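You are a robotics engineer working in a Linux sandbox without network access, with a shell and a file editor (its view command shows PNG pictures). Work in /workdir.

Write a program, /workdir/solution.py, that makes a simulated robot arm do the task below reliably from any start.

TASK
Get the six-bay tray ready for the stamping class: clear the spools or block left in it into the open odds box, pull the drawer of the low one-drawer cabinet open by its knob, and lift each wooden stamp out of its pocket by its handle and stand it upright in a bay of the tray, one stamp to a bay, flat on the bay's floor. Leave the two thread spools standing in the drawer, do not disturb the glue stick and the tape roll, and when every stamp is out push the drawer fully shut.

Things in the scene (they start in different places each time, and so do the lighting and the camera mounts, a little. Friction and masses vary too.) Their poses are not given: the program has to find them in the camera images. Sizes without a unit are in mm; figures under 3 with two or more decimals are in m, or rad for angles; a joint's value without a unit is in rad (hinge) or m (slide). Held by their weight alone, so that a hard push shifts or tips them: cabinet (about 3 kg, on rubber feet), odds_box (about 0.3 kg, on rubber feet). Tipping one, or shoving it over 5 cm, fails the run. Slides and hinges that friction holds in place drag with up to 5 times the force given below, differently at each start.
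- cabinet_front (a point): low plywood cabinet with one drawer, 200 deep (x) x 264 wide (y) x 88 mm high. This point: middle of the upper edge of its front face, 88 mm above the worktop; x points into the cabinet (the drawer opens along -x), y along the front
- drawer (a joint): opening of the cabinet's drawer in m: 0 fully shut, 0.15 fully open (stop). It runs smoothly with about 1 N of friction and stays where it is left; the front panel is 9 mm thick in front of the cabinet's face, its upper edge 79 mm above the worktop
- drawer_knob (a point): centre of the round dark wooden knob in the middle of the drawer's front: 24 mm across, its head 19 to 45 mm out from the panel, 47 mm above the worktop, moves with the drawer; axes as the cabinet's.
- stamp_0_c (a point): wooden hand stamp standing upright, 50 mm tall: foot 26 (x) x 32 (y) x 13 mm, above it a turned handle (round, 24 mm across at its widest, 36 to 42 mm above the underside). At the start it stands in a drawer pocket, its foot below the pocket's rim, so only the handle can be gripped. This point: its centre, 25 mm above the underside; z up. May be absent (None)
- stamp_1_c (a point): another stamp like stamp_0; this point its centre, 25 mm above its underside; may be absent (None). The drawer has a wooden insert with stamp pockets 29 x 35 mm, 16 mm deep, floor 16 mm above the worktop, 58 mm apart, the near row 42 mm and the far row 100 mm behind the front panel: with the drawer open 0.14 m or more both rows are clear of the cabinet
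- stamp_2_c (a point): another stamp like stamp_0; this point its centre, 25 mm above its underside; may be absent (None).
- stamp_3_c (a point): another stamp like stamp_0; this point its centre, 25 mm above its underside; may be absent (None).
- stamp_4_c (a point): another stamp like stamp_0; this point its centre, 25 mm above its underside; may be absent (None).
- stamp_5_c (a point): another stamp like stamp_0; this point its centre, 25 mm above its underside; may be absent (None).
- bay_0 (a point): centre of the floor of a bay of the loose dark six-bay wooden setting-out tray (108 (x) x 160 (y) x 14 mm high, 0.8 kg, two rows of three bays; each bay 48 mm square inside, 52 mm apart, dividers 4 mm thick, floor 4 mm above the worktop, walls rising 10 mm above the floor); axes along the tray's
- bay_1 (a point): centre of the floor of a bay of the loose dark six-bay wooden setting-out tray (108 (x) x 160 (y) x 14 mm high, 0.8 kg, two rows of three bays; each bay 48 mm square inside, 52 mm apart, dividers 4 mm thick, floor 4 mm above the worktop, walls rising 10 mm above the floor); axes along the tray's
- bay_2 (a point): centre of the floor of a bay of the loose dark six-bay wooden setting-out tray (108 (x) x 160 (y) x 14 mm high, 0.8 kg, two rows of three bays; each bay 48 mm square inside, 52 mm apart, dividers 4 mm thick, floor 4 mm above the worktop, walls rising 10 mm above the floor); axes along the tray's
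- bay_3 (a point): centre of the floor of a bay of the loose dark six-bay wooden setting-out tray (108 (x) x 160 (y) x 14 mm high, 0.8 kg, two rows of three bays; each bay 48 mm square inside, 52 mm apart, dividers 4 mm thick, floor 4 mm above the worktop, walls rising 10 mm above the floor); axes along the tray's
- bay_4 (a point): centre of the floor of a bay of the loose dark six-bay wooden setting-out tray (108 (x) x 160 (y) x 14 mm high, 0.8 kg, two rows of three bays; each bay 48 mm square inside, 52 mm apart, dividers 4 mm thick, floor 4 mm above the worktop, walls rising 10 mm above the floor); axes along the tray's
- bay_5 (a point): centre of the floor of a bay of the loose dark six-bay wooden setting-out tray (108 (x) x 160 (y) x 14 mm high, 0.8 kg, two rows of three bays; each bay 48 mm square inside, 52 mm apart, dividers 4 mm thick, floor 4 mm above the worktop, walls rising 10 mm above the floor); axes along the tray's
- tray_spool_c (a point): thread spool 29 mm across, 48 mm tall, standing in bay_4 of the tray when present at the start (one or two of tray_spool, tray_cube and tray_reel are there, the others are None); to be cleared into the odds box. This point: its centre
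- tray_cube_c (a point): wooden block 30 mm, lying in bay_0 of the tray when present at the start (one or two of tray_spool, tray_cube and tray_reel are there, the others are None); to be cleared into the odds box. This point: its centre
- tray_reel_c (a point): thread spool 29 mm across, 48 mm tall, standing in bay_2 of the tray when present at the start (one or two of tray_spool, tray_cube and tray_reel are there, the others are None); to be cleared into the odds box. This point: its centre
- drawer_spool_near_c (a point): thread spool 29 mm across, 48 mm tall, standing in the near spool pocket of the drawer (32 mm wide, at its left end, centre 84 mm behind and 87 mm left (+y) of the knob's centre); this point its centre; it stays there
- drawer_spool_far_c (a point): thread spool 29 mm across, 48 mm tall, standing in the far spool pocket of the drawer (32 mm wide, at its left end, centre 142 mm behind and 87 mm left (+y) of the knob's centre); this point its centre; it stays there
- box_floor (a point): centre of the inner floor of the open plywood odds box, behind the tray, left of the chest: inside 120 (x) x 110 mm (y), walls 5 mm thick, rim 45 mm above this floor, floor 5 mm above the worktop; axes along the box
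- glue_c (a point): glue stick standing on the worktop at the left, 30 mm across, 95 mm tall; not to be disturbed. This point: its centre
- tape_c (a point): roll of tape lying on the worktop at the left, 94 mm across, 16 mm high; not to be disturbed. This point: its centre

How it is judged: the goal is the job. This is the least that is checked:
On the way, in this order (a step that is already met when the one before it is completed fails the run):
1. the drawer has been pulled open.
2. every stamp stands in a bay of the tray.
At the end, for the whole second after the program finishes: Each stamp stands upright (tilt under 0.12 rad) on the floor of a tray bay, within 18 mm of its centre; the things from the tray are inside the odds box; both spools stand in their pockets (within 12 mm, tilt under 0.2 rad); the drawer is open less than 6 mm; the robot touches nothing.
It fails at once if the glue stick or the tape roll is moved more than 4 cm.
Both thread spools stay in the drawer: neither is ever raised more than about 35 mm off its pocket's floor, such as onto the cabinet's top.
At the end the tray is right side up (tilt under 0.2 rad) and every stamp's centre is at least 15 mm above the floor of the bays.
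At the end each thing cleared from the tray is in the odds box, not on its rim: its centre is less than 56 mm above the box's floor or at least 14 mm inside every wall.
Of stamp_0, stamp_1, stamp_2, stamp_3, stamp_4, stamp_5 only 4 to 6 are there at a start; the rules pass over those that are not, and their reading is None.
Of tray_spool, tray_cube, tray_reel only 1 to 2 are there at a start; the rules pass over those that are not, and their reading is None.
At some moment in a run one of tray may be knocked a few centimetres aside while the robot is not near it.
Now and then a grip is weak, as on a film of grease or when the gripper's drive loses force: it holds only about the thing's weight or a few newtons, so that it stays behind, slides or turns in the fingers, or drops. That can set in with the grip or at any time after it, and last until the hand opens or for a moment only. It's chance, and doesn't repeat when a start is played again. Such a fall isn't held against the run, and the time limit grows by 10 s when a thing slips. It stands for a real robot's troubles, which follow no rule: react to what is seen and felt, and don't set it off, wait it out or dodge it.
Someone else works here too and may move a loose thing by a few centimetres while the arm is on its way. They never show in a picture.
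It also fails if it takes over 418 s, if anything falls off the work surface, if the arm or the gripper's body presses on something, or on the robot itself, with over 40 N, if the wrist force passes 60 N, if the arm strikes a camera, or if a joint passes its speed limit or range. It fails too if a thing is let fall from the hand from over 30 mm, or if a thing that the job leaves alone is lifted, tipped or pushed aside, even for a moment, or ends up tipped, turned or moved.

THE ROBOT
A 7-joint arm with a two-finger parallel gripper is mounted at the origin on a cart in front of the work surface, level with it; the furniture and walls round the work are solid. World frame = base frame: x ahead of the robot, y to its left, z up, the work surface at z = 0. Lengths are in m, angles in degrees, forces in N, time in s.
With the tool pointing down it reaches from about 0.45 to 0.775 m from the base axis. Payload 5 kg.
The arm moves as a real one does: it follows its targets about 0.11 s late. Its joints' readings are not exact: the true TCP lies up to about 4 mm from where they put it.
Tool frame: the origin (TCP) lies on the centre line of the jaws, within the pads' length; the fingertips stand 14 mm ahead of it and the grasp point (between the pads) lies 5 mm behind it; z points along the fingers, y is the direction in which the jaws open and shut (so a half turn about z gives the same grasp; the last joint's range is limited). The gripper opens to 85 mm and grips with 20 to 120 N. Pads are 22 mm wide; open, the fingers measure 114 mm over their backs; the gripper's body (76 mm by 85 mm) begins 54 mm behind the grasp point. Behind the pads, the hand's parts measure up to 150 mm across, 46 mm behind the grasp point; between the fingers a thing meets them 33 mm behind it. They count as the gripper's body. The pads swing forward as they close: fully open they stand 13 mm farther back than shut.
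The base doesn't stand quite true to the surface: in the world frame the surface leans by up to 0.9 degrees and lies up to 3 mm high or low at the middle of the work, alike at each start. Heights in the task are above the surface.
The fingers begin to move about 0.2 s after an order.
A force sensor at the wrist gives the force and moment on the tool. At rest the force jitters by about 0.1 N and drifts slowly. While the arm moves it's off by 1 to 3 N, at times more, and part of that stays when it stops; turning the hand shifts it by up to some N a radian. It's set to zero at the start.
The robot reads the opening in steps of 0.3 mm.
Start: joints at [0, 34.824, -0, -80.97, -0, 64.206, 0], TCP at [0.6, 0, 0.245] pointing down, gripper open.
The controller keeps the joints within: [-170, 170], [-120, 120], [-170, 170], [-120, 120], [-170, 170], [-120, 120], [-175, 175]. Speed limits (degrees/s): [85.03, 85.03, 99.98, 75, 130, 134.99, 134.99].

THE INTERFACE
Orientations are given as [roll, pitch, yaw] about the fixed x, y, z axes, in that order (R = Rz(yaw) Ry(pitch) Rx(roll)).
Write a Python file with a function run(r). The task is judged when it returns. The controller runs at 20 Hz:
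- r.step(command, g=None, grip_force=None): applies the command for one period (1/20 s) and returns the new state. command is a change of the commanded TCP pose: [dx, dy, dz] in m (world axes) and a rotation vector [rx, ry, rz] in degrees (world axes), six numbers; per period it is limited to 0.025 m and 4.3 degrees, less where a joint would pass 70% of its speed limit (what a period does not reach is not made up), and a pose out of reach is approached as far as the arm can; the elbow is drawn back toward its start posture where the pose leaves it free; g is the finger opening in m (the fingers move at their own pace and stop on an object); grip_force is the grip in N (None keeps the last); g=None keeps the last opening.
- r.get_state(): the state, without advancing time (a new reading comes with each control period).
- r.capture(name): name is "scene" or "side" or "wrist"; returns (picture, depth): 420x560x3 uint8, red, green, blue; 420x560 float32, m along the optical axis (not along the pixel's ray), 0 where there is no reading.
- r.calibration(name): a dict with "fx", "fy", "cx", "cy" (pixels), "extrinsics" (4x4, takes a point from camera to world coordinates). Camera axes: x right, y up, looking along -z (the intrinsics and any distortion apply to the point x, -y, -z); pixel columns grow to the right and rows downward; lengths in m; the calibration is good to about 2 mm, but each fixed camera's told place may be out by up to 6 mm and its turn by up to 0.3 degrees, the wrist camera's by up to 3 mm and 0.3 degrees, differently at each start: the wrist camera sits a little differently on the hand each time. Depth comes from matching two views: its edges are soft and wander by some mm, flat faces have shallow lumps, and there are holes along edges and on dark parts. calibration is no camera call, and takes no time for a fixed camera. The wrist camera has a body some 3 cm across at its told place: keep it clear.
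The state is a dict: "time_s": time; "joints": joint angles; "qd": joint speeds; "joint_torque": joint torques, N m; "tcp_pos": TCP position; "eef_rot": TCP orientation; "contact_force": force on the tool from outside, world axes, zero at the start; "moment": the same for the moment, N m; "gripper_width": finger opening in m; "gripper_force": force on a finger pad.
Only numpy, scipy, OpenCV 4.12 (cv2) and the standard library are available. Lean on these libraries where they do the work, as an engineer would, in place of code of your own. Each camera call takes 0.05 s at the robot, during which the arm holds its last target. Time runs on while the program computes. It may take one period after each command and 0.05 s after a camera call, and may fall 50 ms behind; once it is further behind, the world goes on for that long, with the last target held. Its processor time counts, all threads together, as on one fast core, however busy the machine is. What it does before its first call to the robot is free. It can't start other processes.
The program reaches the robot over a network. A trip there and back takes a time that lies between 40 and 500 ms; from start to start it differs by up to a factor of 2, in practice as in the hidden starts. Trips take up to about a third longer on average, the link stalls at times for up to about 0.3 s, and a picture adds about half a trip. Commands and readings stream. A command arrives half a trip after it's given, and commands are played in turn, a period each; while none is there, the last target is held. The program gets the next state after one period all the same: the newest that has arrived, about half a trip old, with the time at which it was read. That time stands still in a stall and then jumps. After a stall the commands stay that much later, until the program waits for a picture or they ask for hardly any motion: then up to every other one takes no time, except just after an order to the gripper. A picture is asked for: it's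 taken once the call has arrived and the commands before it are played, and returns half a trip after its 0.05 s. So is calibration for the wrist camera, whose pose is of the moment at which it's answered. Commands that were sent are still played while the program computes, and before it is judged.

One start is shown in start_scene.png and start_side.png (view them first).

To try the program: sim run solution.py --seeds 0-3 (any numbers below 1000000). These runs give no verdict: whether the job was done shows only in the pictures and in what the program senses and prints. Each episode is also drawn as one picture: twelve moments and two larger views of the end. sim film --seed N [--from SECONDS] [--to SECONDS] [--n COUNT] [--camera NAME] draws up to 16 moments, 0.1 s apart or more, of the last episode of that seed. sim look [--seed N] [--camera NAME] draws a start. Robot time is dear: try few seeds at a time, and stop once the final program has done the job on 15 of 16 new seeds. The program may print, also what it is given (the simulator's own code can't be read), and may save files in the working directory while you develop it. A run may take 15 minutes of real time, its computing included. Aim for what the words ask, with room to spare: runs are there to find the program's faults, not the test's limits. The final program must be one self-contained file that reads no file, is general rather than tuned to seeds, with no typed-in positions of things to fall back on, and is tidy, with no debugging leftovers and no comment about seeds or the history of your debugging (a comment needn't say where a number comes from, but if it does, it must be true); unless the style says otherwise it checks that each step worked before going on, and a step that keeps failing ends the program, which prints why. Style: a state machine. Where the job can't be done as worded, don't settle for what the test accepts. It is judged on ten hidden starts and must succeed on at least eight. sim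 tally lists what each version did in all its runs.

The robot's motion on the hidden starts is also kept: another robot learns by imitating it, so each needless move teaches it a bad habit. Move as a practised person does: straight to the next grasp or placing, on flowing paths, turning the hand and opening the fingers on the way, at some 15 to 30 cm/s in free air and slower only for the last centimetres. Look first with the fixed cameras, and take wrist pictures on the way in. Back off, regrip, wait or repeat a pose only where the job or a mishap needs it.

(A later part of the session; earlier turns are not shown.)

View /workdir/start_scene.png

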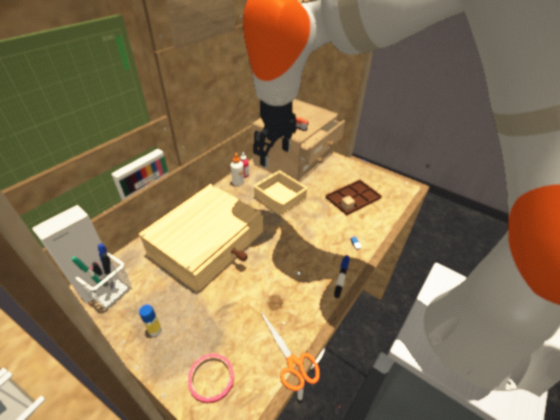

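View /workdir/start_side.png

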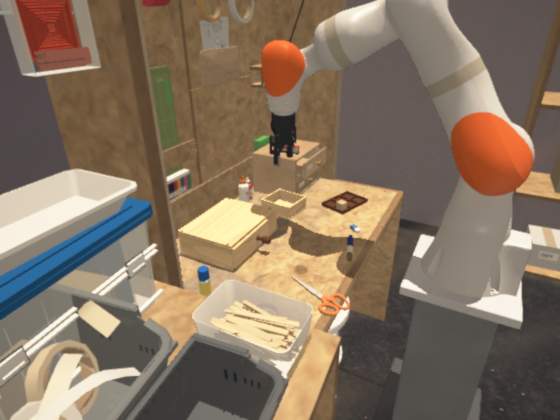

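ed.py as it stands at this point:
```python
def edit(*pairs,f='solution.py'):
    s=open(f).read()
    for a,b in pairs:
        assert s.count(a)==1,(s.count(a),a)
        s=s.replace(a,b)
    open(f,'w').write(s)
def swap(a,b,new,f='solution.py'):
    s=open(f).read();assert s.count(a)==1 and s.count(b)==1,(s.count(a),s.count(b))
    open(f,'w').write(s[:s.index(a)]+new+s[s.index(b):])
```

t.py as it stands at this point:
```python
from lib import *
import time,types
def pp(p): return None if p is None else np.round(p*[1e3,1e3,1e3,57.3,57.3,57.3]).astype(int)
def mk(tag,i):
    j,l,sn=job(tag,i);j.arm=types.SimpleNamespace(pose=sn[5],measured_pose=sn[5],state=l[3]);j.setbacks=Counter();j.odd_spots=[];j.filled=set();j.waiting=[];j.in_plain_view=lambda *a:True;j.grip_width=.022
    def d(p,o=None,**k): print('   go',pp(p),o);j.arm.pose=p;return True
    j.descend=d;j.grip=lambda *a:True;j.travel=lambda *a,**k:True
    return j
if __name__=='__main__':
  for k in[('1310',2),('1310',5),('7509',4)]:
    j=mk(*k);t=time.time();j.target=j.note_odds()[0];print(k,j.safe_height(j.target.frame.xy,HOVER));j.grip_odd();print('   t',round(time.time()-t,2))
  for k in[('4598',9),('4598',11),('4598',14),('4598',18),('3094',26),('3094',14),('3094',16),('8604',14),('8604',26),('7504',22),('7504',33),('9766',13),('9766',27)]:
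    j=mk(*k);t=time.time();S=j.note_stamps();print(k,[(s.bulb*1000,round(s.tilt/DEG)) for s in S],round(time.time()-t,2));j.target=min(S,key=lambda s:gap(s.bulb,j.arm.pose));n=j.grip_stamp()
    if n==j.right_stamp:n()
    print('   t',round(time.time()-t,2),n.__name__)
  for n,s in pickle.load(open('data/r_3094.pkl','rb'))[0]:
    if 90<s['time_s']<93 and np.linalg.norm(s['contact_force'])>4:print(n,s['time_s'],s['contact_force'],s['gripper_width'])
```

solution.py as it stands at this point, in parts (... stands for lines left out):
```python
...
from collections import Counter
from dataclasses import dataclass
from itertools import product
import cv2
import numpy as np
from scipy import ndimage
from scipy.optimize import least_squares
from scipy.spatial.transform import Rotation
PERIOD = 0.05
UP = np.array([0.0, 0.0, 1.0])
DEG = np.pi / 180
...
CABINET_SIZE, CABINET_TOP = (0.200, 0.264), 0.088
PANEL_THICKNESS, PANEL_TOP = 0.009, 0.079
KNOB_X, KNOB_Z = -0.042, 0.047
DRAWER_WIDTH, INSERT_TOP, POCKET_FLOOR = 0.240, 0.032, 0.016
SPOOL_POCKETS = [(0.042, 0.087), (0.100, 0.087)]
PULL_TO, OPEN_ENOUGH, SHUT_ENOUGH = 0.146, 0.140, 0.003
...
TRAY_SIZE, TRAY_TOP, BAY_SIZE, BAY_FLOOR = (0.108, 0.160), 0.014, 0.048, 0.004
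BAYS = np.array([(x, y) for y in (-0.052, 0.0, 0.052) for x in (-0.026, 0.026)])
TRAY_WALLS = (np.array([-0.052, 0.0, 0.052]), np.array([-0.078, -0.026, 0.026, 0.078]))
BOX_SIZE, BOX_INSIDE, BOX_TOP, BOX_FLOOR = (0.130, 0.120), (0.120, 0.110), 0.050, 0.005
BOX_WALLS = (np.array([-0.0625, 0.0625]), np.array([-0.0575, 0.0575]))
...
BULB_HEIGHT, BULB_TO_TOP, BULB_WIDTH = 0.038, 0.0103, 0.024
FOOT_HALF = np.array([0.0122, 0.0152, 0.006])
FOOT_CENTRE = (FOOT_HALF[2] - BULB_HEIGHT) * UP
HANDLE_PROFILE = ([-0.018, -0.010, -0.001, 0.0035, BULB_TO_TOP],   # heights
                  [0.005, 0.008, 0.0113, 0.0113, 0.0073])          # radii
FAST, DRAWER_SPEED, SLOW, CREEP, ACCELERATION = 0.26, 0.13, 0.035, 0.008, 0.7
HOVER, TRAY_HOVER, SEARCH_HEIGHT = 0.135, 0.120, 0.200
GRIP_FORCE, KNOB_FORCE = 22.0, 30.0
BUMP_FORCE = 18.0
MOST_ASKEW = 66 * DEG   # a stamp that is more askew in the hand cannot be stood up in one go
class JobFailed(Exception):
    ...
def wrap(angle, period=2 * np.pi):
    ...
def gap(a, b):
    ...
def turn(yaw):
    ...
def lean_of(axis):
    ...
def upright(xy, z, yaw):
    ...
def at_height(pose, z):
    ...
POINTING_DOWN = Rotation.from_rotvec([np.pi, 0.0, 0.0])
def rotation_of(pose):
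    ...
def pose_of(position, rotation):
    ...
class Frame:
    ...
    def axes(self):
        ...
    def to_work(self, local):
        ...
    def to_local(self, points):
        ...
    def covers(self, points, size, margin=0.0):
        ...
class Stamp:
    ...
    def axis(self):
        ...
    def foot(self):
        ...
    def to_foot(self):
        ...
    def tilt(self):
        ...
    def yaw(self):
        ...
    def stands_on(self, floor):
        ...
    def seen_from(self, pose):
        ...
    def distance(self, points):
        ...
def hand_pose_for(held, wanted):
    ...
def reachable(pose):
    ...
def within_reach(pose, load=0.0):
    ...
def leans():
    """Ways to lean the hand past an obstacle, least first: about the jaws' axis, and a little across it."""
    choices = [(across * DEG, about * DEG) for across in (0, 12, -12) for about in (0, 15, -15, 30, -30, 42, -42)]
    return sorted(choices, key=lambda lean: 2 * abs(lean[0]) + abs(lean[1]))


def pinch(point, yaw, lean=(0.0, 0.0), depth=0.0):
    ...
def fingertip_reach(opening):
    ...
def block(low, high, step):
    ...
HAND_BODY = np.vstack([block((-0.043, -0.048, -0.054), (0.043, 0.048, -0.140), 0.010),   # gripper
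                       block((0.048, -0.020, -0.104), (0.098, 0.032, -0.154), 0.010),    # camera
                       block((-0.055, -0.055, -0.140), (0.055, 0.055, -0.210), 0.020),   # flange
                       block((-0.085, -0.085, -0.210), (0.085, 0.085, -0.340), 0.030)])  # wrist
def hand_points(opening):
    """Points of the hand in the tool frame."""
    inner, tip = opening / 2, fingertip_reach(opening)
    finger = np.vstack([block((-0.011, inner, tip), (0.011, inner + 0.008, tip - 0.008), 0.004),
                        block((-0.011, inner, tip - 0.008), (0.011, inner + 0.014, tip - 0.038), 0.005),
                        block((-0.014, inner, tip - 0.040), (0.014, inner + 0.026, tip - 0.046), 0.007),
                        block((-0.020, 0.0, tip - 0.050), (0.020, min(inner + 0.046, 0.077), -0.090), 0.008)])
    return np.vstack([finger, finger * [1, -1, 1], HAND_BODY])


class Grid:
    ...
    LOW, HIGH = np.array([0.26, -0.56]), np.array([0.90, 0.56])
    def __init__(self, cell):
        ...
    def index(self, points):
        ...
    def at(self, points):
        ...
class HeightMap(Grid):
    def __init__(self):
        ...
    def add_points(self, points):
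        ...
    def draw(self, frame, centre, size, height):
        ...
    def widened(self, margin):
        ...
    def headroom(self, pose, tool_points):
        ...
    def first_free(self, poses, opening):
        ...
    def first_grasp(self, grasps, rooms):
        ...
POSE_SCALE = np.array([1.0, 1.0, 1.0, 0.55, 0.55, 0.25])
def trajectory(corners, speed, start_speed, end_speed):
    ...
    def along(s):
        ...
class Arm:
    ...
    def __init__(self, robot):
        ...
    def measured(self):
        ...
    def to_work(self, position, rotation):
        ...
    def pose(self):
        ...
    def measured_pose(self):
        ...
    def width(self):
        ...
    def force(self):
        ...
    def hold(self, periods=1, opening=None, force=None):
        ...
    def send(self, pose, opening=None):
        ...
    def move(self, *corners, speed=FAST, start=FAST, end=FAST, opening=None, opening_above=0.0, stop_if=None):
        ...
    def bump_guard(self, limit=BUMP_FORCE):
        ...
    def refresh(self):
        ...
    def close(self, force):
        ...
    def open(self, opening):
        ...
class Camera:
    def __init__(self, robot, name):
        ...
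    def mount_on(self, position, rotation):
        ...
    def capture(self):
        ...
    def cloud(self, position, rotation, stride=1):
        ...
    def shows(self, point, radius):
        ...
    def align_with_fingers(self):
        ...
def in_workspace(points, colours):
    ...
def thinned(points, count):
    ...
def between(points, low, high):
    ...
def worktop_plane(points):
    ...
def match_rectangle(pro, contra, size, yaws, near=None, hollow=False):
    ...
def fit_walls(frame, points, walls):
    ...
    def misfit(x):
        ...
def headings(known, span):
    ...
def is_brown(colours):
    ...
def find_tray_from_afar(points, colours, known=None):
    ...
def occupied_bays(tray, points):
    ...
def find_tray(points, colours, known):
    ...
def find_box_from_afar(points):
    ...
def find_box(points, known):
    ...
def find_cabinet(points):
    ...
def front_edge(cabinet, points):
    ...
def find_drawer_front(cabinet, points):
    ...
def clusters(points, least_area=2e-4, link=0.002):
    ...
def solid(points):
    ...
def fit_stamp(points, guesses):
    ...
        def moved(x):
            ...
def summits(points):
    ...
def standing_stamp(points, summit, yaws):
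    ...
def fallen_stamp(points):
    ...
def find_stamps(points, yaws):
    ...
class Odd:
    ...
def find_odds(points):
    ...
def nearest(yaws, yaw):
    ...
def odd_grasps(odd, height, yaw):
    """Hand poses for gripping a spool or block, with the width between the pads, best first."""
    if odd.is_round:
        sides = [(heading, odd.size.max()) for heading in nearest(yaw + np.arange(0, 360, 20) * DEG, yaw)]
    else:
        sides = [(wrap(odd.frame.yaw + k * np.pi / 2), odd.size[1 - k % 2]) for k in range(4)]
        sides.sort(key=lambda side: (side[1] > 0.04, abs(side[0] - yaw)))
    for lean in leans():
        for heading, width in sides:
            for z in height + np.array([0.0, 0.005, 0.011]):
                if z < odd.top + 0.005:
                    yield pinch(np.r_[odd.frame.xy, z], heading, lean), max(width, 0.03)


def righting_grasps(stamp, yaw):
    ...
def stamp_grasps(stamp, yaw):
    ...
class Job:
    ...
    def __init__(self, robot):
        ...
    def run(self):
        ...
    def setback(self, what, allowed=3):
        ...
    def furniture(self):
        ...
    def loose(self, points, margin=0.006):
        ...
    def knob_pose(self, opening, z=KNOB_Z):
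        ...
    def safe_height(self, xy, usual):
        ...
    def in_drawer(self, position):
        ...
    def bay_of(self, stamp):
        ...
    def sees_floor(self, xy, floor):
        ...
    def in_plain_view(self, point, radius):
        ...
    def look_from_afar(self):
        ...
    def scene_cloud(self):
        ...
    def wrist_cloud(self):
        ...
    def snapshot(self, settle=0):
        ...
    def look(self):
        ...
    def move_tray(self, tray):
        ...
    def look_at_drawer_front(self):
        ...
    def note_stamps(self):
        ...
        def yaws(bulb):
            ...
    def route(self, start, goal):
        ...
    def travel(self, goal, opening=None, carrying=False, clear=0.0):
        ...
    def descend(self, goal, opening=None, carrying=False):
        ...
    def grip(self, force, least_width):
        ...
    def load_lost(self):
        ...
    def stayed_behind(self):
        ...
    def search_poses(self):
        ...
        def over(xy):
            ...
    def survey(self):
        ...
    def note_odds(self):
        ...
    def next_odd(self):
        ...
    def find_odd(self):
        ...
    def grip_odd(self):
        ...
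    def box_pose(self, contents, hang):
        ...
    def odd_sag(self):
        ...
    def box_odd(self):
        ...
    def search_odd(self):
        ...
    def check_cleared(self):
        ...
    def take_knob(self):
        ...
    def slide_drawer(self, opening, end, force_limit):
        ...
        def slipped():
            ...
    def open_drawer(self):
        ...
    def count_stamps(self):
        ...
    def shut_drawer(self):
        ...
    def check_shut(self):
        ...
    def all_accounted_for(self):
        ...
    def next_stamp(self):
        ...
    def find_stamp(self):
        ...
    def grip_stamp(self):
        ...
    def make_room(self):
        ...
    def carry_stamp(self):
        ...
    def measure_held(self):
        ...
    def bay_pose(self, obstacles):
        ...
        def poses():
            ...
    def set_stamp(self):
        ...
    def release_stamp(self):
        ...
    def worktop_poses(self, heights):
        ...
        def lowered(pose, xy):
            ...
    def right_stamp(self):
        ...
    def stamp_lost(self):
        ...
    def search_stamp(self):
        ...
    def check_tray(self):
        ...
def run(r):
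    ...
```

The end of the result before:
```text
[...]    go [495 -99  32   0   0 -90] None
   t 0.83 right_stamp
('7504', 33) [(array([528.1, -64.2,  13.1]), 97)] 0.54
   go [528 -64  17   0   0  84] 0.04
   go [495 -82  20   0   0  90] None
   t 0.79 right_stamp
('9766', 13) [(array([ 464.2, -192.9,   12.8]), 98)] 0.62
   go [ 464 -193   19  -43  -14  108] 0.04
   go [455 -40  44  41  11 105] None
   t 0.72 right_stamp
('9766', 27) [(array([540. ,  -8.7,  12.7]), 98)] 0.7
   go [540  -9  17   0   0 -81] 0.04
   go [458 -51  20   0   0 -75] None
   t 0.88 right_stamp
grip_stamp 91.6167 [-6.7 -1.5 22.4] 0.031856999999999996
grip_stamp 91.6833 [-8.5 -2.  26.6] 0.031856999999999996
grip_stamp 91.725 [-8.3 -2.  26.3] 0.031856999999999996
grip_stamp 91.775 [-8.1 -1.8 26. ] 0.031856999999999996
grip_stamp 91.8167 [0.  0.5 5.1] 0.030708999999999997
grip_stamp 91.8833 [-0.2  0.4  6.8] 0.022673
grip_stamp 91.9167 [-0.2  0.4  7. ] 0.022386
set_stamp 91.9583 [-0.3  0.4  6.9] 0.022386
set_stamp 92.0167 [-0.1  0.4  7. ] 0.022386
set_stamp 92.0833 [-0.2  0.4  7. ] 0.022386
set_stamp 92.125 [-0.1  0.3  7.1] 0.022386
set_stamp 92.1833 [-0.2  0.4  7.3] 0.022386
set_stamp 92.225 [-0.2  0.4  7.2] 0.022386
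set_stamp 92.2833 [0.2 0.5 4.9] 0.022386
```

```bash
cd /workdir; python3 - <<'E'
from ed import *
edit(("""                        block((-0.014, inner, tip - 0.040), (0.014, inner + 0.026, tip - 0.046), 0.007),
                        block((-0.020, 0.0, tip - 0.050),""","""                        block((-0.014, inner, tip - 0.036), (0.014, inner + 0.022, tip - 0.042), 0.007),
                        block((-0.014, inner, tip - 0.042), (0.014, inner + 0.034, tip - 0.048), 0.007),
                        block((-0.020, 0.0, tip - 0.048),"""),
("""        sides = [(wrap(odd.frame.yaw + k * np.pi / 2), odd.size[1 - k % 2]) for k in range(4)]
        sides.sort(key=lambda side: (side[1] > 0.04, abs(side[0] - yaw)))
""","""        sides = []
        # Closing pads square up a thing that lies askew between them.
        for askew in (0, 18, -18, 34, -34):
            turns = (askew + np.arange(0, 360, 90)) * DEG
            widths = np.abs(np.c_[np.sin(turns), np.cos(turns)]) @ np.maximum(odd.size, 0.03)
            sides += sorted(zip(wrap(odd.frame.yaw + turns), widths), key=lambda s: (s[1] > 0.04, abs(s[0] - yaw)))
        sides = [side for side in sides if side[1] < 0.051]
"""),
("for across in (0, 12, -12) for about in (0, 15, -15, 30, -30, 42, -42)]","for across in (0, 12, -12, 22, -22)\n               for about in (0, 15, -15, 30, -30, 42, -42)]"),
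("""                if z < odd.top + 0.005:""","""                if z + 0.02 * abs(lean[0]) < odd.top + 0.005:"""),
)
E
export OPENBLAS_NUM_THREADS=1; python3 t.py | grep -v "^[gs]" | cut -c1-60 | paste -sd' ' | sed 's/ (\x27/\n(/g'
mk(){ (cat solution.py; echo "$1"; cat drop.py harness.py) > dev.py; }; mk "SALT,ODD,NST=1,1,3"; time sim run dev.py --seeds 8-11 | grep -v "release_stamp F[0-9] \|gripped again\|slipped out\|search_" | cut -c1-170
```

```text
('1310', 2) 0.135    go [ 441 -259   31    0    0   -9] 0.05    t 0.09
(1310', 5) 0.1874323    go [ 614 -175   30  -30    2   86] 0.06164691428077365    t 3.06
(7509', 4) 0.17744161    go [ 571 -172   34    0    0  116] 0.05    t 0.29
(4598', 9) [(array([612.8, 132.7,  54.3]), 0), (array([547.    go [556 124  53   0   0   8] 0.04    t 0.2 set_stamp
(4598', 11) [(array([547.1, 181.3,  54. ]), 0), (array([612    go [559 125  45   0   0  26] 0.056946162494393375    go [ 488 -116   32    0    0  105] None    t 3.69 right_stamp
(4598', 14) [(array([512.9, -82.4,  12.4]), 92)] 0.6    go [ 492 -106   18    0    0   49] 0.048509072033111035    go [ 488  -46   21    0    0 -105] None    t 4.69 right_stamp
(4598', 18) [(array([484.6, -81.2,  12.3]), 92)] 0.5    go [485 -81  16   0   0  44] 0.04    go [480 -86  20   0   0 105] None    t 2.97 right_stamp
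(3094', 26) [(array([475.4,  77.6,  13.1]), 97)] 0.65    go [ 469   47   21   15   -3 -101] 0.04306910372228333    go [ 468  -72   32    0    0 -105] None    t 0.91 right_stamp
(3094', 14) [(array([439. ,  -4.4,  13.2]), 97)] 0.6    go [439  -4  17   0   0 -70] 0.04    go [474 -41  20   0   0 -75] None    t 0.72 right_stamp
(3094', 16) [(array([479.4, -53.7,  12.8]), 98)] 0.53    go [479 -55  19 -36   7  80] 0.04    go [478 -58  44  45 -12  75] None    t 0.62 right_stamp
(8604', 14) [(array([ 460.4, -343.7,   13. ]), 109)] 0.76    go [ 460 -344   17    0    0  -14] 0.04    go [476 -86  20   0   0   0] None    t 1.29 right_stamp
(8604', 26) [(array([ 368.8, -305.9,   17. ]), 99)] 0.91    go [ 377 -275   30    0    0   76] 0.04461577069071774    go [465 -90  29   0   0  75] None    t 1.13 right_stamp
(7504', 22) [(array([583.1, 151.6,  54.5]), 0), (array([522    go [522  16  22  15   0 -91] 0.04256486043603364    go [495 -99  32   0   0 -90] None    t 0.94 right_stamp
(7504', 33) [(array([528.1, -64.2,  13.1]), 97)] 0.53    go [528 -64  17   0   0  84] 0.032    go [495 -82  20   0   0  90] None    t 0.8 right_stamp
(9766', 13) [(array([ 464.2, -192.9,   12.8]), 98)] 0.63    go [ 464 -193   19  -43  -14  108] 0.04    go [455 -40  44  41  11 105] None    t 0.75 right_stamp
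(9766', 27) [(array([540. ,  -8.7,  12.7]), 98)] 0.81    go [540  -9  17   0   0 -81] 0.04    go [458 -51  20   0   0 -75] None    t 0.97 right_stamp
seed 8: ran (146.72 s, 3.06 s of it while the program computed)
  peaks (forces smoothed over 0.04 s; joint_speed as a share of its limit): {'wrist_N': 14.7, 'joint_speed': 0.42}; upsets: ['odds_box was moved 16 mm at 6.6 s', 'tray kn
  printed:
    TAG 1310
    3.3 #2 find_odd F4 w49.9 [450, -261, 136, 0, 0, -6] [27.7 29.2] 34 False spots 0
    FORCED DROP 0.67
    7.1 #2 box_odd F4 w7.5 [630, -93, 120, 0, 0, -5] 
    9.4 #4 find_odd F2 w49.9 [614, -163, 188, 0, 0, -6] [29.  28.3] 30 False spots 0
    14.2 #4 grip_odd F6 w29.6 [613, -165, 28, -15, 0, 91] 
    18.7 #6 box_odd F5 w43.6 [647, -78, 44, 0, 0, 86] 
    26.1 #8 open_drawer F10 w22.7 [431, 203, 47, 0, 0, 8] cab [616.7 230.8] 8.42 dr 146.0
    28.1 #9 count_stamps F9 w39.9 [518, 187, 136, 0, 0, 8] tgt [574.5 194.9  54.4] tilt 0 waiting [0, 0, 0, 0] dr 145.3
    FORCED DROP 0.16
    31.7 #9 set_stamp F3 w0.0 [537, -27, 129, 0, 0, 2] held [ 0.  0. -1.] ax [0. 0.]
    35.5 #11 find_stamp F3 w39.9 [568, 57, 135, 0, 0, -79] tgt [568.   60.1  13. ] tilt 98 waiting [0, 0, 97, 0] dr 145.3
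    37.5 #11 grip_stamp F3 w22.4 [568, 60, 17, 0, 0, -79] 
    40.3 #11 right_stamp F6 w22.4 [504, -62, 20, 0, 0, -75] 
    42.6 #13 find_stamp F4 w39.9 [505, -65, 136, 0, 0, -75] tgt [503.9 -61.   13. ] tilt 98 waiting [97, 0, 0, 0] dr 145.3
    46.9 #13 grip_stamp F4 w22.4 [504, -62, 19, -44, -11, -76] 
    53.6 #13 right_stamp F4 w22.4 [508, -80, 44, 42, 0, -90] 
    58.7 #15 find_stamp F3 w39.9 [509, -81, 135, 0, 0, -3] tgt [510.1 -81.8  38. ] tilt 0 waiting [0, 0, 0, 0] dr 145.3
    60.6 #15 grip_stamp F5 w22.4 [510, -82, 37, 0, 0, -8] 
    63.0 s: the tray has moved 43 mm
    FORCED DROP 0.20
    71.2 #18 set_stamp F3 w0.0 [488, -90, 127, 0, 0, 1] held [-0.  0. -1.] ax [-0.  0.]
    73.9 #20 find_stamp F2 w39.9 [507, 71, 135, 0, 0, -2] tgt [507.5  72.1  38.1] tilt 0 waiting [0, 0, 0] dr 145.3
    76.3 #20 grip_stamp F4 w22.1 [507, 70, 46, 12, 0, 0] 
    80.1 #21 set_stamp F4 w22.1 [458, -276, 51, 12, -1, -5] held [0.6 0.5 7.9] ax [  0.  -11.9]
    FORCED DROP 0.97
    98.3 #27 set_stamp F3 w0.3 [464, -223, 123, 0, 0, -6] held [ 0.  0. -1.] ax [0. 0.]
    102.2 #29 find_stamp F3 w39.9 [464, -230, 135, 0, 0, -87] tgt [ 464.2 -256.4   25.3] tilt 83 waiting [82] dr 145.3
    104.4 #29 grip_stamp F4 w22.4 [464, -256, 29, 0, 0, -90] 
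    107.3 #29 right_stamp F5 w22.4 [499, -74, 28, 0, 0, -90] 
    109.6 #31 find_stamp F4 w39.9 [498, -50, 134, 0, 0, -89] tgt [498.2 -77.   13.3] tilt 97 waiting [97] dr 145.3
    113.9 #31 grip_stamp F3 w22.4 [498, -76, 20, 45, -1, -92] 
    120.6 #31 right_stamp F4 w22.4 [519, -55, 44, -42, 0, -90] 
    125.7 #33 find_stamp F4 w39.9 [518, -65, 135, 0, 0, -7] tgt [517.1 -66.3  38.3] tilt 0 waiting [0, 171] dr 145.3
    127.6 #33 grip_stamp F4 w22.4 [517, -66, 37, 0, 0, -4] 
    134.4 s: a stamp is not where it was
    134.4 #36 find_stamp F3 w39.9 [519, -213, 135, 0, 0, 74] tgt [517.1 -66.3  38.3] tilt 0 waiting [] dr 145.3
    136.3 #37 check_tray F3 w45.1 [454, -251, 160, 0, 0, 30] {2, 3, 4, 5} w0
    143.4 #38 shut_drawer F15 w22.7 [575, 224, 47, 0, 0, 8] cab [616.8 230.5] 8.46 dr 0.3
    145.1 #40 check_shut F15 w45.1 [575, 224, 134, 0, 0, 8] cab [616.6 229.8] 8.60 dr 0.0
    DONE 1 4 4
seed 9: ran (151.4 s, 3.56 s of it while the program computed)
  peaks (forces smoothed over 0.04 s; joint_speed as a share of its limit): {'wrist_N': 8.33, 'joint_speed': 0.45}; upsets: ['odds_box was moved 22 mm at 6.6 s', 'tray kn
  printed:
    TAG 4598
    3.3 #2 find_odd F2 w49.9 [414, -219, 136, 0, 0, 18] [30.5 28.6] 34 False spots 0
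    FORCED DROP 0.22
    6.8 #2 box_odd F4 w0.0 [575, -116, 120, 0, 0, 0] 
    10.0 #4 find_odd F2 w49.9 [383, -148, 135, 1, 1, 19] [29.8 29.5] 30 False spots 0
    12.3 #4 grip_odd F14 w29.6 [383, -148, 17, 1, 1, 37] 
    16.8 #6 box_odd F8 w43.6 [591, -101, 25, 0, 0, -7] 
    24.0 #8 open_drawer F6 w22.7 [469, 141, 47, 0, 0, 8] cab [654.9 168.5] 8.26 dr 146.0
    26.0 #9 count_stamps F5 w39.9 [556, 125, 135, 0, 0, 8] tgt [556.1 124.4  54.1] tilt 0 waiting [0, 0, 0, 0] dr 144.5
    FORCED DROP 0.15
    29.2 #9 set_stamp F3 w0.0 [504, -40, 129, 0, 0, 13] held [ 0.  0. -1.] ax [-0.  0.]
    32.5 #11 find_stamp F2 w39.9 [561, 126, 135, 0, 0, 26] tgt [586.7 138.6  43.7] tilt 78 waiting [0, 0, 0, 78] dr 144.5
    34.5 #11 grip_stamp F2 w38.7 [559, 125, 45, 0, 0, 26] 
    38.7 #11 right_stamp F4 w38.5 [488, -116, 32, 0, 0, 105] 
    41.3 #13 find_stamp F3 w39.9 [488, -106, 136, 0, 0, 108] tgt [483.9 -80.2  12.7] tilt 91 waiting [91, 0, 0, 0] dr 144.5
    45.7 #13 grip_stamp F3 w22.4 [484, -81, 19, -44, -11, 104] 
    52.3 #13 right_stamp F4 w22.4 [484, -86, 42, 42, 0, 90] 
    57.6 #15 find_stamp F3 w39.9 [484, -82, 135, 0, 0, -1] tgt [485.8 -82.3  38. ] tilt 0 waiting [0, 0, 0, 0] dr 144.5
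    59.5 #15 grip_stamp F4 w22.4 [486, -82, 37, 0, 0, -1] 
    61.9 s: the tray has moved 48 mm
    FORCED DROP 0.27
    70.5 #18 set_stamp F6 w0.0 [482, -182, 124, 0, 0, 16] held [ 0.  0. -1.] ax [0. 0.]
    73.8 #20 find_stamp F2 w39.9 [525, -19, 135, 0, 0, 21] tgt [525.8 -18.9  38. ] tilt 0 waiting [0, 0, 0] dr 144.5
    77.6 #20 grip_stamp F4 w22.4 [526, -19, 37, 0, 0, -65] 
    81.2 #21 set_stamp F3 w22.4 [448, -286, 42, 0, 0, -71] held [ 0.7  0.2 -0.9] ax [-0.  0.]
    FORCED DROP 0.92
    100.5 #27 set_stamp F3 w0.0 [431, -236, 122, 0, 0, 19] held [ 0.  0. -1.] ax [0. 0.]
    104.8 #29 find_stamp F2 w39.9 [428, -255, 135, 0, 0, -85] tgt [ 428.4 -283.    24.2] tilt 85 waiting [84] dr 144.5
    108.9 #29 grip_stamp F5 w49.1 [428, -269, 27, 0, 0, 3] 
    111.8 #29 right_stamp F4 w49.1 [467, -100, 25, 0, 0, 0] 
    115.6 #31 find_stamp F4 w39.9 [468, -90, 134, 0, 0, -89] tgt [ 467.2 -117.4   12.8] tilt 97 waiting [97] dr 144.5
    120.0 #31 grip_stamp F3 w22.4 [467, -117, 19, 45, 2, -87] 
    126.7 #31 right_stamp F4 w22.4 [487, -95, 44, -42, 0, -90] 
    131.1 #33 find_stamp F3 w39.9 [487, -78, 135, 0, 0, -86] tgt [487.9 -99.2  37.7] tilt 0 waiting [0] dr 144.5
    135.0 #33 grip_stamp F4 w22.4 [488, -99, 37, 0, 0, 3] 
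    140.8 #36 check_tray F2 w45.1 [392, -250, 160, 0, 0, 19] {2, 3, 4, 5} w0
    147.8 #37 shut_drawer F7 w22.7 [613, 162, 47, 0, 0, 8] cab [654.9 168.5] 8.33 dr 0.3
    149.7 #39 check_shut F4 w45.1 [613, 162, 135, 0, 0, 8] cab [654.2 167.6] 8.44 dr 0.0
    DONE 1 4 4
seed 10: ran (243.73 s, 6.82 s of it while the program computed)
  peaks (forces smoothed over 0.04 s; joint_speed as a share of its limit): {'wrist_N': 10.26, 'joint_speed': 0.69}; upsets: ['tray knocked at 58.9 s']
  printed:
    TAG 7509
    3.9 #2 find_odd F2 w49.9 [432, -387, 135, 0, 0, 14] [25.6 25.4] 52 True spots 0
    FORCED DROP 0.69
    8.1 #2 box_odd F4 w7.7 [629, -70, 120, 0, 0, -1] 
    11.0 #4 find_odd F3 w49.9 [572, -178, 178, 0, 0, 16] [22.  46.5] 28 False spots 0
    15.7 #4 grip_odd F7 w33.3 [571, -178, 17, 0, 0, 117] 
    20.3 #6 box_odd F6 w47.4 [647, -69, 25, 0, 0, 87] 
    FORCED KNOB
    28.2 #8 open_drawer F9 w14.1 [471, 179, 47, 0, 0, -1] cab [659.4 176.9] -0.55 dr 146.0
    30.3 s: the drawer did not come all the way open
    30.3 #9 count_stamps F2 w39.9 [555, 149, 135, 0, 0, -1] 
    34.4 #10 open_drawer F8 w22.7 [471, 179, 47, 0, 0, -1] cab [659.4 177. ] -0.64 dr 146.0
    36.5 #11 count_stamps F4 w39.9 [555, 149, 135, 0, 0, -1] tgt [553.6 148.8  54.1] tilt 0 waiting [0, 0, 0, 0, 0, 0] dr 144.2
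    FORCED DROP 0.19
    40.1 #11 set_stamp F3 w0.0 [498, -108, 128, 0, 0, 7] held [ 0.  0. -1.] ax [-0.  0.]
    43.8 #13 find_stamp F2 w39.9 [514, -57, 135, 0, 0, 40] tgt [534.6 -39.1  12.8] tilt 91 waiting [91, 0, 0, 0, 0, 0] dr 144.2
    46.0 #13 grip_stamp F3 w22.4 [535, -39, 17, 0, 0, 41] 
    49.5 #13 right_stamp F3 w22.4 [496, -95, 20, 0, 0, 90] 
    52.1 #15 find_stamp F2 w39.9 [496, -122, 135, 0, 0, 89] tgt [496.  -94.1  13. ] tilt 91 waiting [91, 0, 0, 0, 0, 0] dr 144.2
    59.0 #15 grip_stamp F2 w22.4 [496, -95, 19, -45, -2, -88] 
    65.7 #15 right_stamp F2 w22.4 [516, -136, 42, 42, 0, -90] 
    70.7 #17 find_stamp F3 w39.9 [513, -123, 135, 0, 0, -27] tgt [ 515.  -122.5   37.9] tilt 0 waiting [0, 0, 0, 0, 0, 0] dr 144.2
    73.2 #17 grip_stamp F3 w22.4 [515, -123, 37, 0, 0, 1] 
    75.8 s: the tray has moved 74 mm
    FORCED DROP 0.15
    84.4 #20 set_stamp F3 w0.0 [509, -74, 128, 0, 0, 7] held [ 0.  0. -1.] ax [-0.  0.]
    96.5 #27 find_stamp F2 w39.9 [560, 93, 135, 0, 0, 19] tgt [585.3 101.9  44.1] tilt 78 waiting [0, 0, 0, 0, 77] dr 144.2
    98.5 #27 grip_stamp F2 w38.7 [556, 91, 45, 0, 0, 21] 
    103.0 #27 right_stamp F2 w38.7 [518, -113, 32, 0, 0, 105] 
    105.6 #29 find_stamp F3 w39.9 [518, -103, 135, 0, 0, 105] tgt [513.5 -77.5  12.6] tilt 92 waiting [91, 0, 0, 0, 0] dr 144.2
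    112.5 #29 grip_stamp F2 w22.4 [513, -76, 21, -44, -11, -76] 
    113.5 #29 right_stamp F2 w0.0 [513, -76, 117, -43, -11, -76] 
    113.5 #29 stamp_lost F0 w0.0 [513, -76, 117, -43, -11, -76] 
    116.9 #30 find_stamp F2 w39.9 [515, -81, 135, 0, 0, -76] tgt [509.4 -64.9  12.8] tilt 92 waiting [91, 0, 0, 0, 0] dr 144.2
    120.8 #30 grip_stamp F2 w22.4 [510, -66, 18, -36, -10, -75] 
    127.1 #30 right_stamp F3 w22.4 [514, -80, 44, 42, 0, -90] 
    132.6 #32 find_stamp F3 w39.9 [515, -83, 135, 0, 0, -5] tgt [516.  -83.3  38.2] tilt 0 waiting [0, 0, 0, 0, 0] dr 144.2
    134.4 #32 grip_stamp F4 w22.4 [516, -83, 37, 0, 0, -7] 
    FORCED DROP 0.93
    156.6 #39 set_stamp F3 w0.0 [441, -230, 121, 0, 0, 16] held [ 0.  0. -1.] ax [0. 0.]
    163.9 s: a stamp is not where it was
    175.0 s: a stamp is nowhere to be seen
    195.1 #55 set_stamp F3 w22.4 [519, -315, 42, 0, 0, -74] held [ 0.5  0.2 -1. ] ax [-0.  0.]
    198.3 s: a stamp does not stand in a bay
    198.3 #57 check_tray F4 w45.1 [458, -280, 160, 0, 0, -30] {0, 1, 2, 3, 5} w1
    200.5 #58 find_stamp F2 w39.9 [447, -241, 135, 0, 0, -74] tgt [ 455.  -266.7   24.3] tilt 84 waiting [83] dr 144.2
    202.7 #58 grip_stamp F2 w22.4 [455, -267, 32, 0, 0, -73] 
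    206.0 #58 right_stamp F2 w22.4 [509, -93, 32, 0, 0, -105] 
    208.6 #60 find_stamp F3 w39.9 [513, -73, 135, 0, 0, -105] tgt [508.  -95.9  13. ] tilt 97 waiting [97] dr 144.2
    213.1 #60 grip_stamp F3 w22.4 [508, -95, 19, 44, -11, -105] 
    219.8 #60 right_stamp F2 w22.4 [514, -74, 44, -41, 11, -105] 
    225.0 #62 find_stamp F2 w39.9 [512, -76, 135, 0, 0, -18] tgt [512.  -76.9  37.9] tilt 0 waiting [0] dr 144.2
    226.9 #62 grip_stamp F5 w22.4 [512, -77, 37, 0, 0, -16] 
    232.8 #65 check_tray F3 w45.1 [439, -230, 160, 0, 0, 16] {0, 1, 2, 3, 4, 5} w0
    240.1 #66 shut_drawer F11 w22.7 [617, 177, 47, 0, 0, -1] cab [659.4 176.9] -0.65 dr 0.3
    242.0 #68 check_shut F10 w45.1 [617, 177, 134, 0, 0, -1] cab [659.  176.3] -0.51 dr 0.0
    DONE 1 6 6
seed 11: ran (184.58 s, 5.32 s of it while the program computed)
  peaks (forces smoothed over 0.04 s; joint_speed as a share of its limit): {'wrist_N': 6.79, 'joint_speed': 0.7}; upsets: ['tray knocked at 32.2 s']
  printed:
    TAG 3094
    3.3 #2 find_odd F3 w49.9 [421, -208, 137, 0, 0, -18] [28.1 28.9] 34 False spots 1
    FORCED DROP 0.38
    7.0 #2 box_odd F4 w1.4 [639, -93, 120, 0, 0, -2] 
    10.1 #4 find_odd F3 w49.9 [520, -99, 135, 0, 0, -17] [28.6 29.5] 30 False spots 1
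    16.3 #6 box_odd F4 w43.6 [689, -85, 25, 0, 0, 1] 
    19.2 #7 find_odd F3 w49.9 [454, -271, 137, 0, 0, -17] [26.  26.4] 52 True spots 0
    25.6 #9 box_odd F4 w42.5 [637, -86, 42, 0, 0, 1] 
    32.7 #11 open_drawer F7 w22.7 [414, 213, 47, 0, 0, -2] cab [601.5 205.8] -2.34 dr 146.0
    34.7 #12 count_stamps F7 w39.9 [496, 181, 135, 0, 0, -2] tgt [495.2 180.9  54.3] tilt 0 waiting [0, 0, 0, 0] dr 145.3
    FORCED DROP 0.19
    38.2 #12 set_stamp F3 w0.0 [473, -68, 127, 0, 0, -10] held [ 0.  0. -1.] ax [0. 0.]
    44.8 s: the tray has moved 34 mm
    53.9 #20 find_stamp F3 w39.9 [442, -9, 137, 0, 0, -69] tgt [440.   -5.3  13.1] tilt 98 waiting [97, 0, 0] dr 145.3
    56.0 #20 grip_stamp F2 w22.4 [440, -5, 17, 0, 0, -71] 
    58.6 #20 right_stamp F3 w22.4 [468, -45, 20, 0, 0, -75] 
    61.2 #22 find_stamp F3 w39.9 [469, -49, 135, 0, 0, -72] tgt [467.1 -44.3  13.2] tilt 97 waiting [97, 0, 0] dr 145.3
    65.1 #22 grip_stamp F4 w22.4 [467, -45, 19, -35, -11, -73] 
    71.6 #22 right_stamp F3 w22.4 [453, -42, 44, 45, 12, -75] 
    77.2 #24 find_stamp F3 w39.9 [455, -43, 135, 0, 0, 13] tgt [455.3 -43.7  38.2] tilt 0 waiting [0, 0, 0] dr 145.3
    79.0 #24 grip_stamp F7 w22.4 [455, -44, 37, 0, 0, 10] 
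    FORCED DROP 0.23
    89.8 #27 set_stamp F3 w0.0 [423, -114, 125, 0, 0, -12] held [ 0.  0. -1.] ax [-0.  0.]
    94.0 #29 find_stamp F2 w39.9 [468, 51, 135, 0, 0, 78] tgt [474.9  78.7  13.3] tilt 97 waiting [0, 96, 0] dr 145.3
    100.4 #29 grip_stamp F3 w25.5 [469, 48, 21, 15, -3, -101] 
    103.4 #29 right_stamp F3 w25.5 [469, -73, 32, 0, 0, -105] 
    106.0 #31 find_stamp F3 w39.9 [473, -50, 136, 0, 0, -99] tgt [473.1 -45.9  12.9] tilt 98 waiting [97, 0, 0] dr 145.3
    110.3 #31 grip_stamp F2 w22.4 [473, -44, 21, -44, 8, -100] 
    117.0 #31 right_stamp F3 w22.4 [471, -45, 46, 41, -11, -105] 
    122.3 #33 find_stamp F2 w39.9 [473, -44, 135, 0, 0, -17] tgt [473.6 -44.   38.1] tilt 0 waiting [0, 0, 0] dr 145.3
    124.2 #33 grip_stamp F5 w22.4 [474, -44, 37, 0, 0, -18] 
    FORCED DROP 0.90
    145.9 #40 set_stamp F4 w0.0 [407, -171, 123, 0, 0, -17] held [ 0.  0. -1.] ax [0. 0.]
    150.0 s: a stamp is not where it was
    150.0 #42 find_stamp F2 w39.9 [397, -207, 135, 0, 0, 77] tgt [497.7 239.2  54.3] tilt 0 waiting [] dr 145.3
    162.7 s: a stamp is not where it was
    162.7 #48 find_stamp F2 w39.9 [397, -206, 136, 0, 0, 74] tgt [497.7 239.2  54.3] tilt 0 waiting [] dr 145.3
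    167.8 s: a stamp is not where it was
    167.8 #50 find_stamp F2 w39.9 [396, -207, 135, 0, 0, 75] tgt [497.7 239.2  54.3] tilt 0 waiting [] dr 145.3
    172.8 s: a stamp is not where it was
    172.8 #52 find_stamp F2 w39.9 [397, -207, 135, 0, 0, 77] tgt [497.7 239.2  54.3] tilt 0 waiting [] dr 145.3
    177.8 s: a stamp is not where it was
    177.8 #54 find_stamp F2 w39.9 [397, -207, 135, 0, 0, 76] tgt [497.7 239.2  54.3] tilt 0 waiting [] dr 145.3
    182.9 s: a stamp is not where it was
    Traceback (most recent call last):
      File "/workdir/dev.py", line 1560, in run
        cur[0]=n=state.__name__;i=len(states);c0=_t.process_time();state=state()
                                                                         ~~~~~^^
      File "/workdir/dev.py", line 1309, in find_stamp
        self.setback("a stamp is not where it was", allowed=5)
        ~~~~~~~~~~~~^^^^^^^^^^^^^^^^^^^^^^^^^^^^^^^^^^^^^^^^^^
      File "/workdir/dev.py", line 846, in setback
        raise JobFailed(f"{what} ({self.setbacks[what]} times)")
    program.JobFailed: a stamp is not where it was (6 times)
seed 8 drawn, picture: /workdir/pics/film_34_8.png
seed 9 drawn, picture: /workdir/pics/film_34_9.png
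seed 10 drawn, picture: /workdir/pics/film_34_10.png
seed 11 drawn, picture: /workdir/pics/film_34_11.png
4 run

real	23m1.255s
user	0m0.095s
sys	0m0.037s
```

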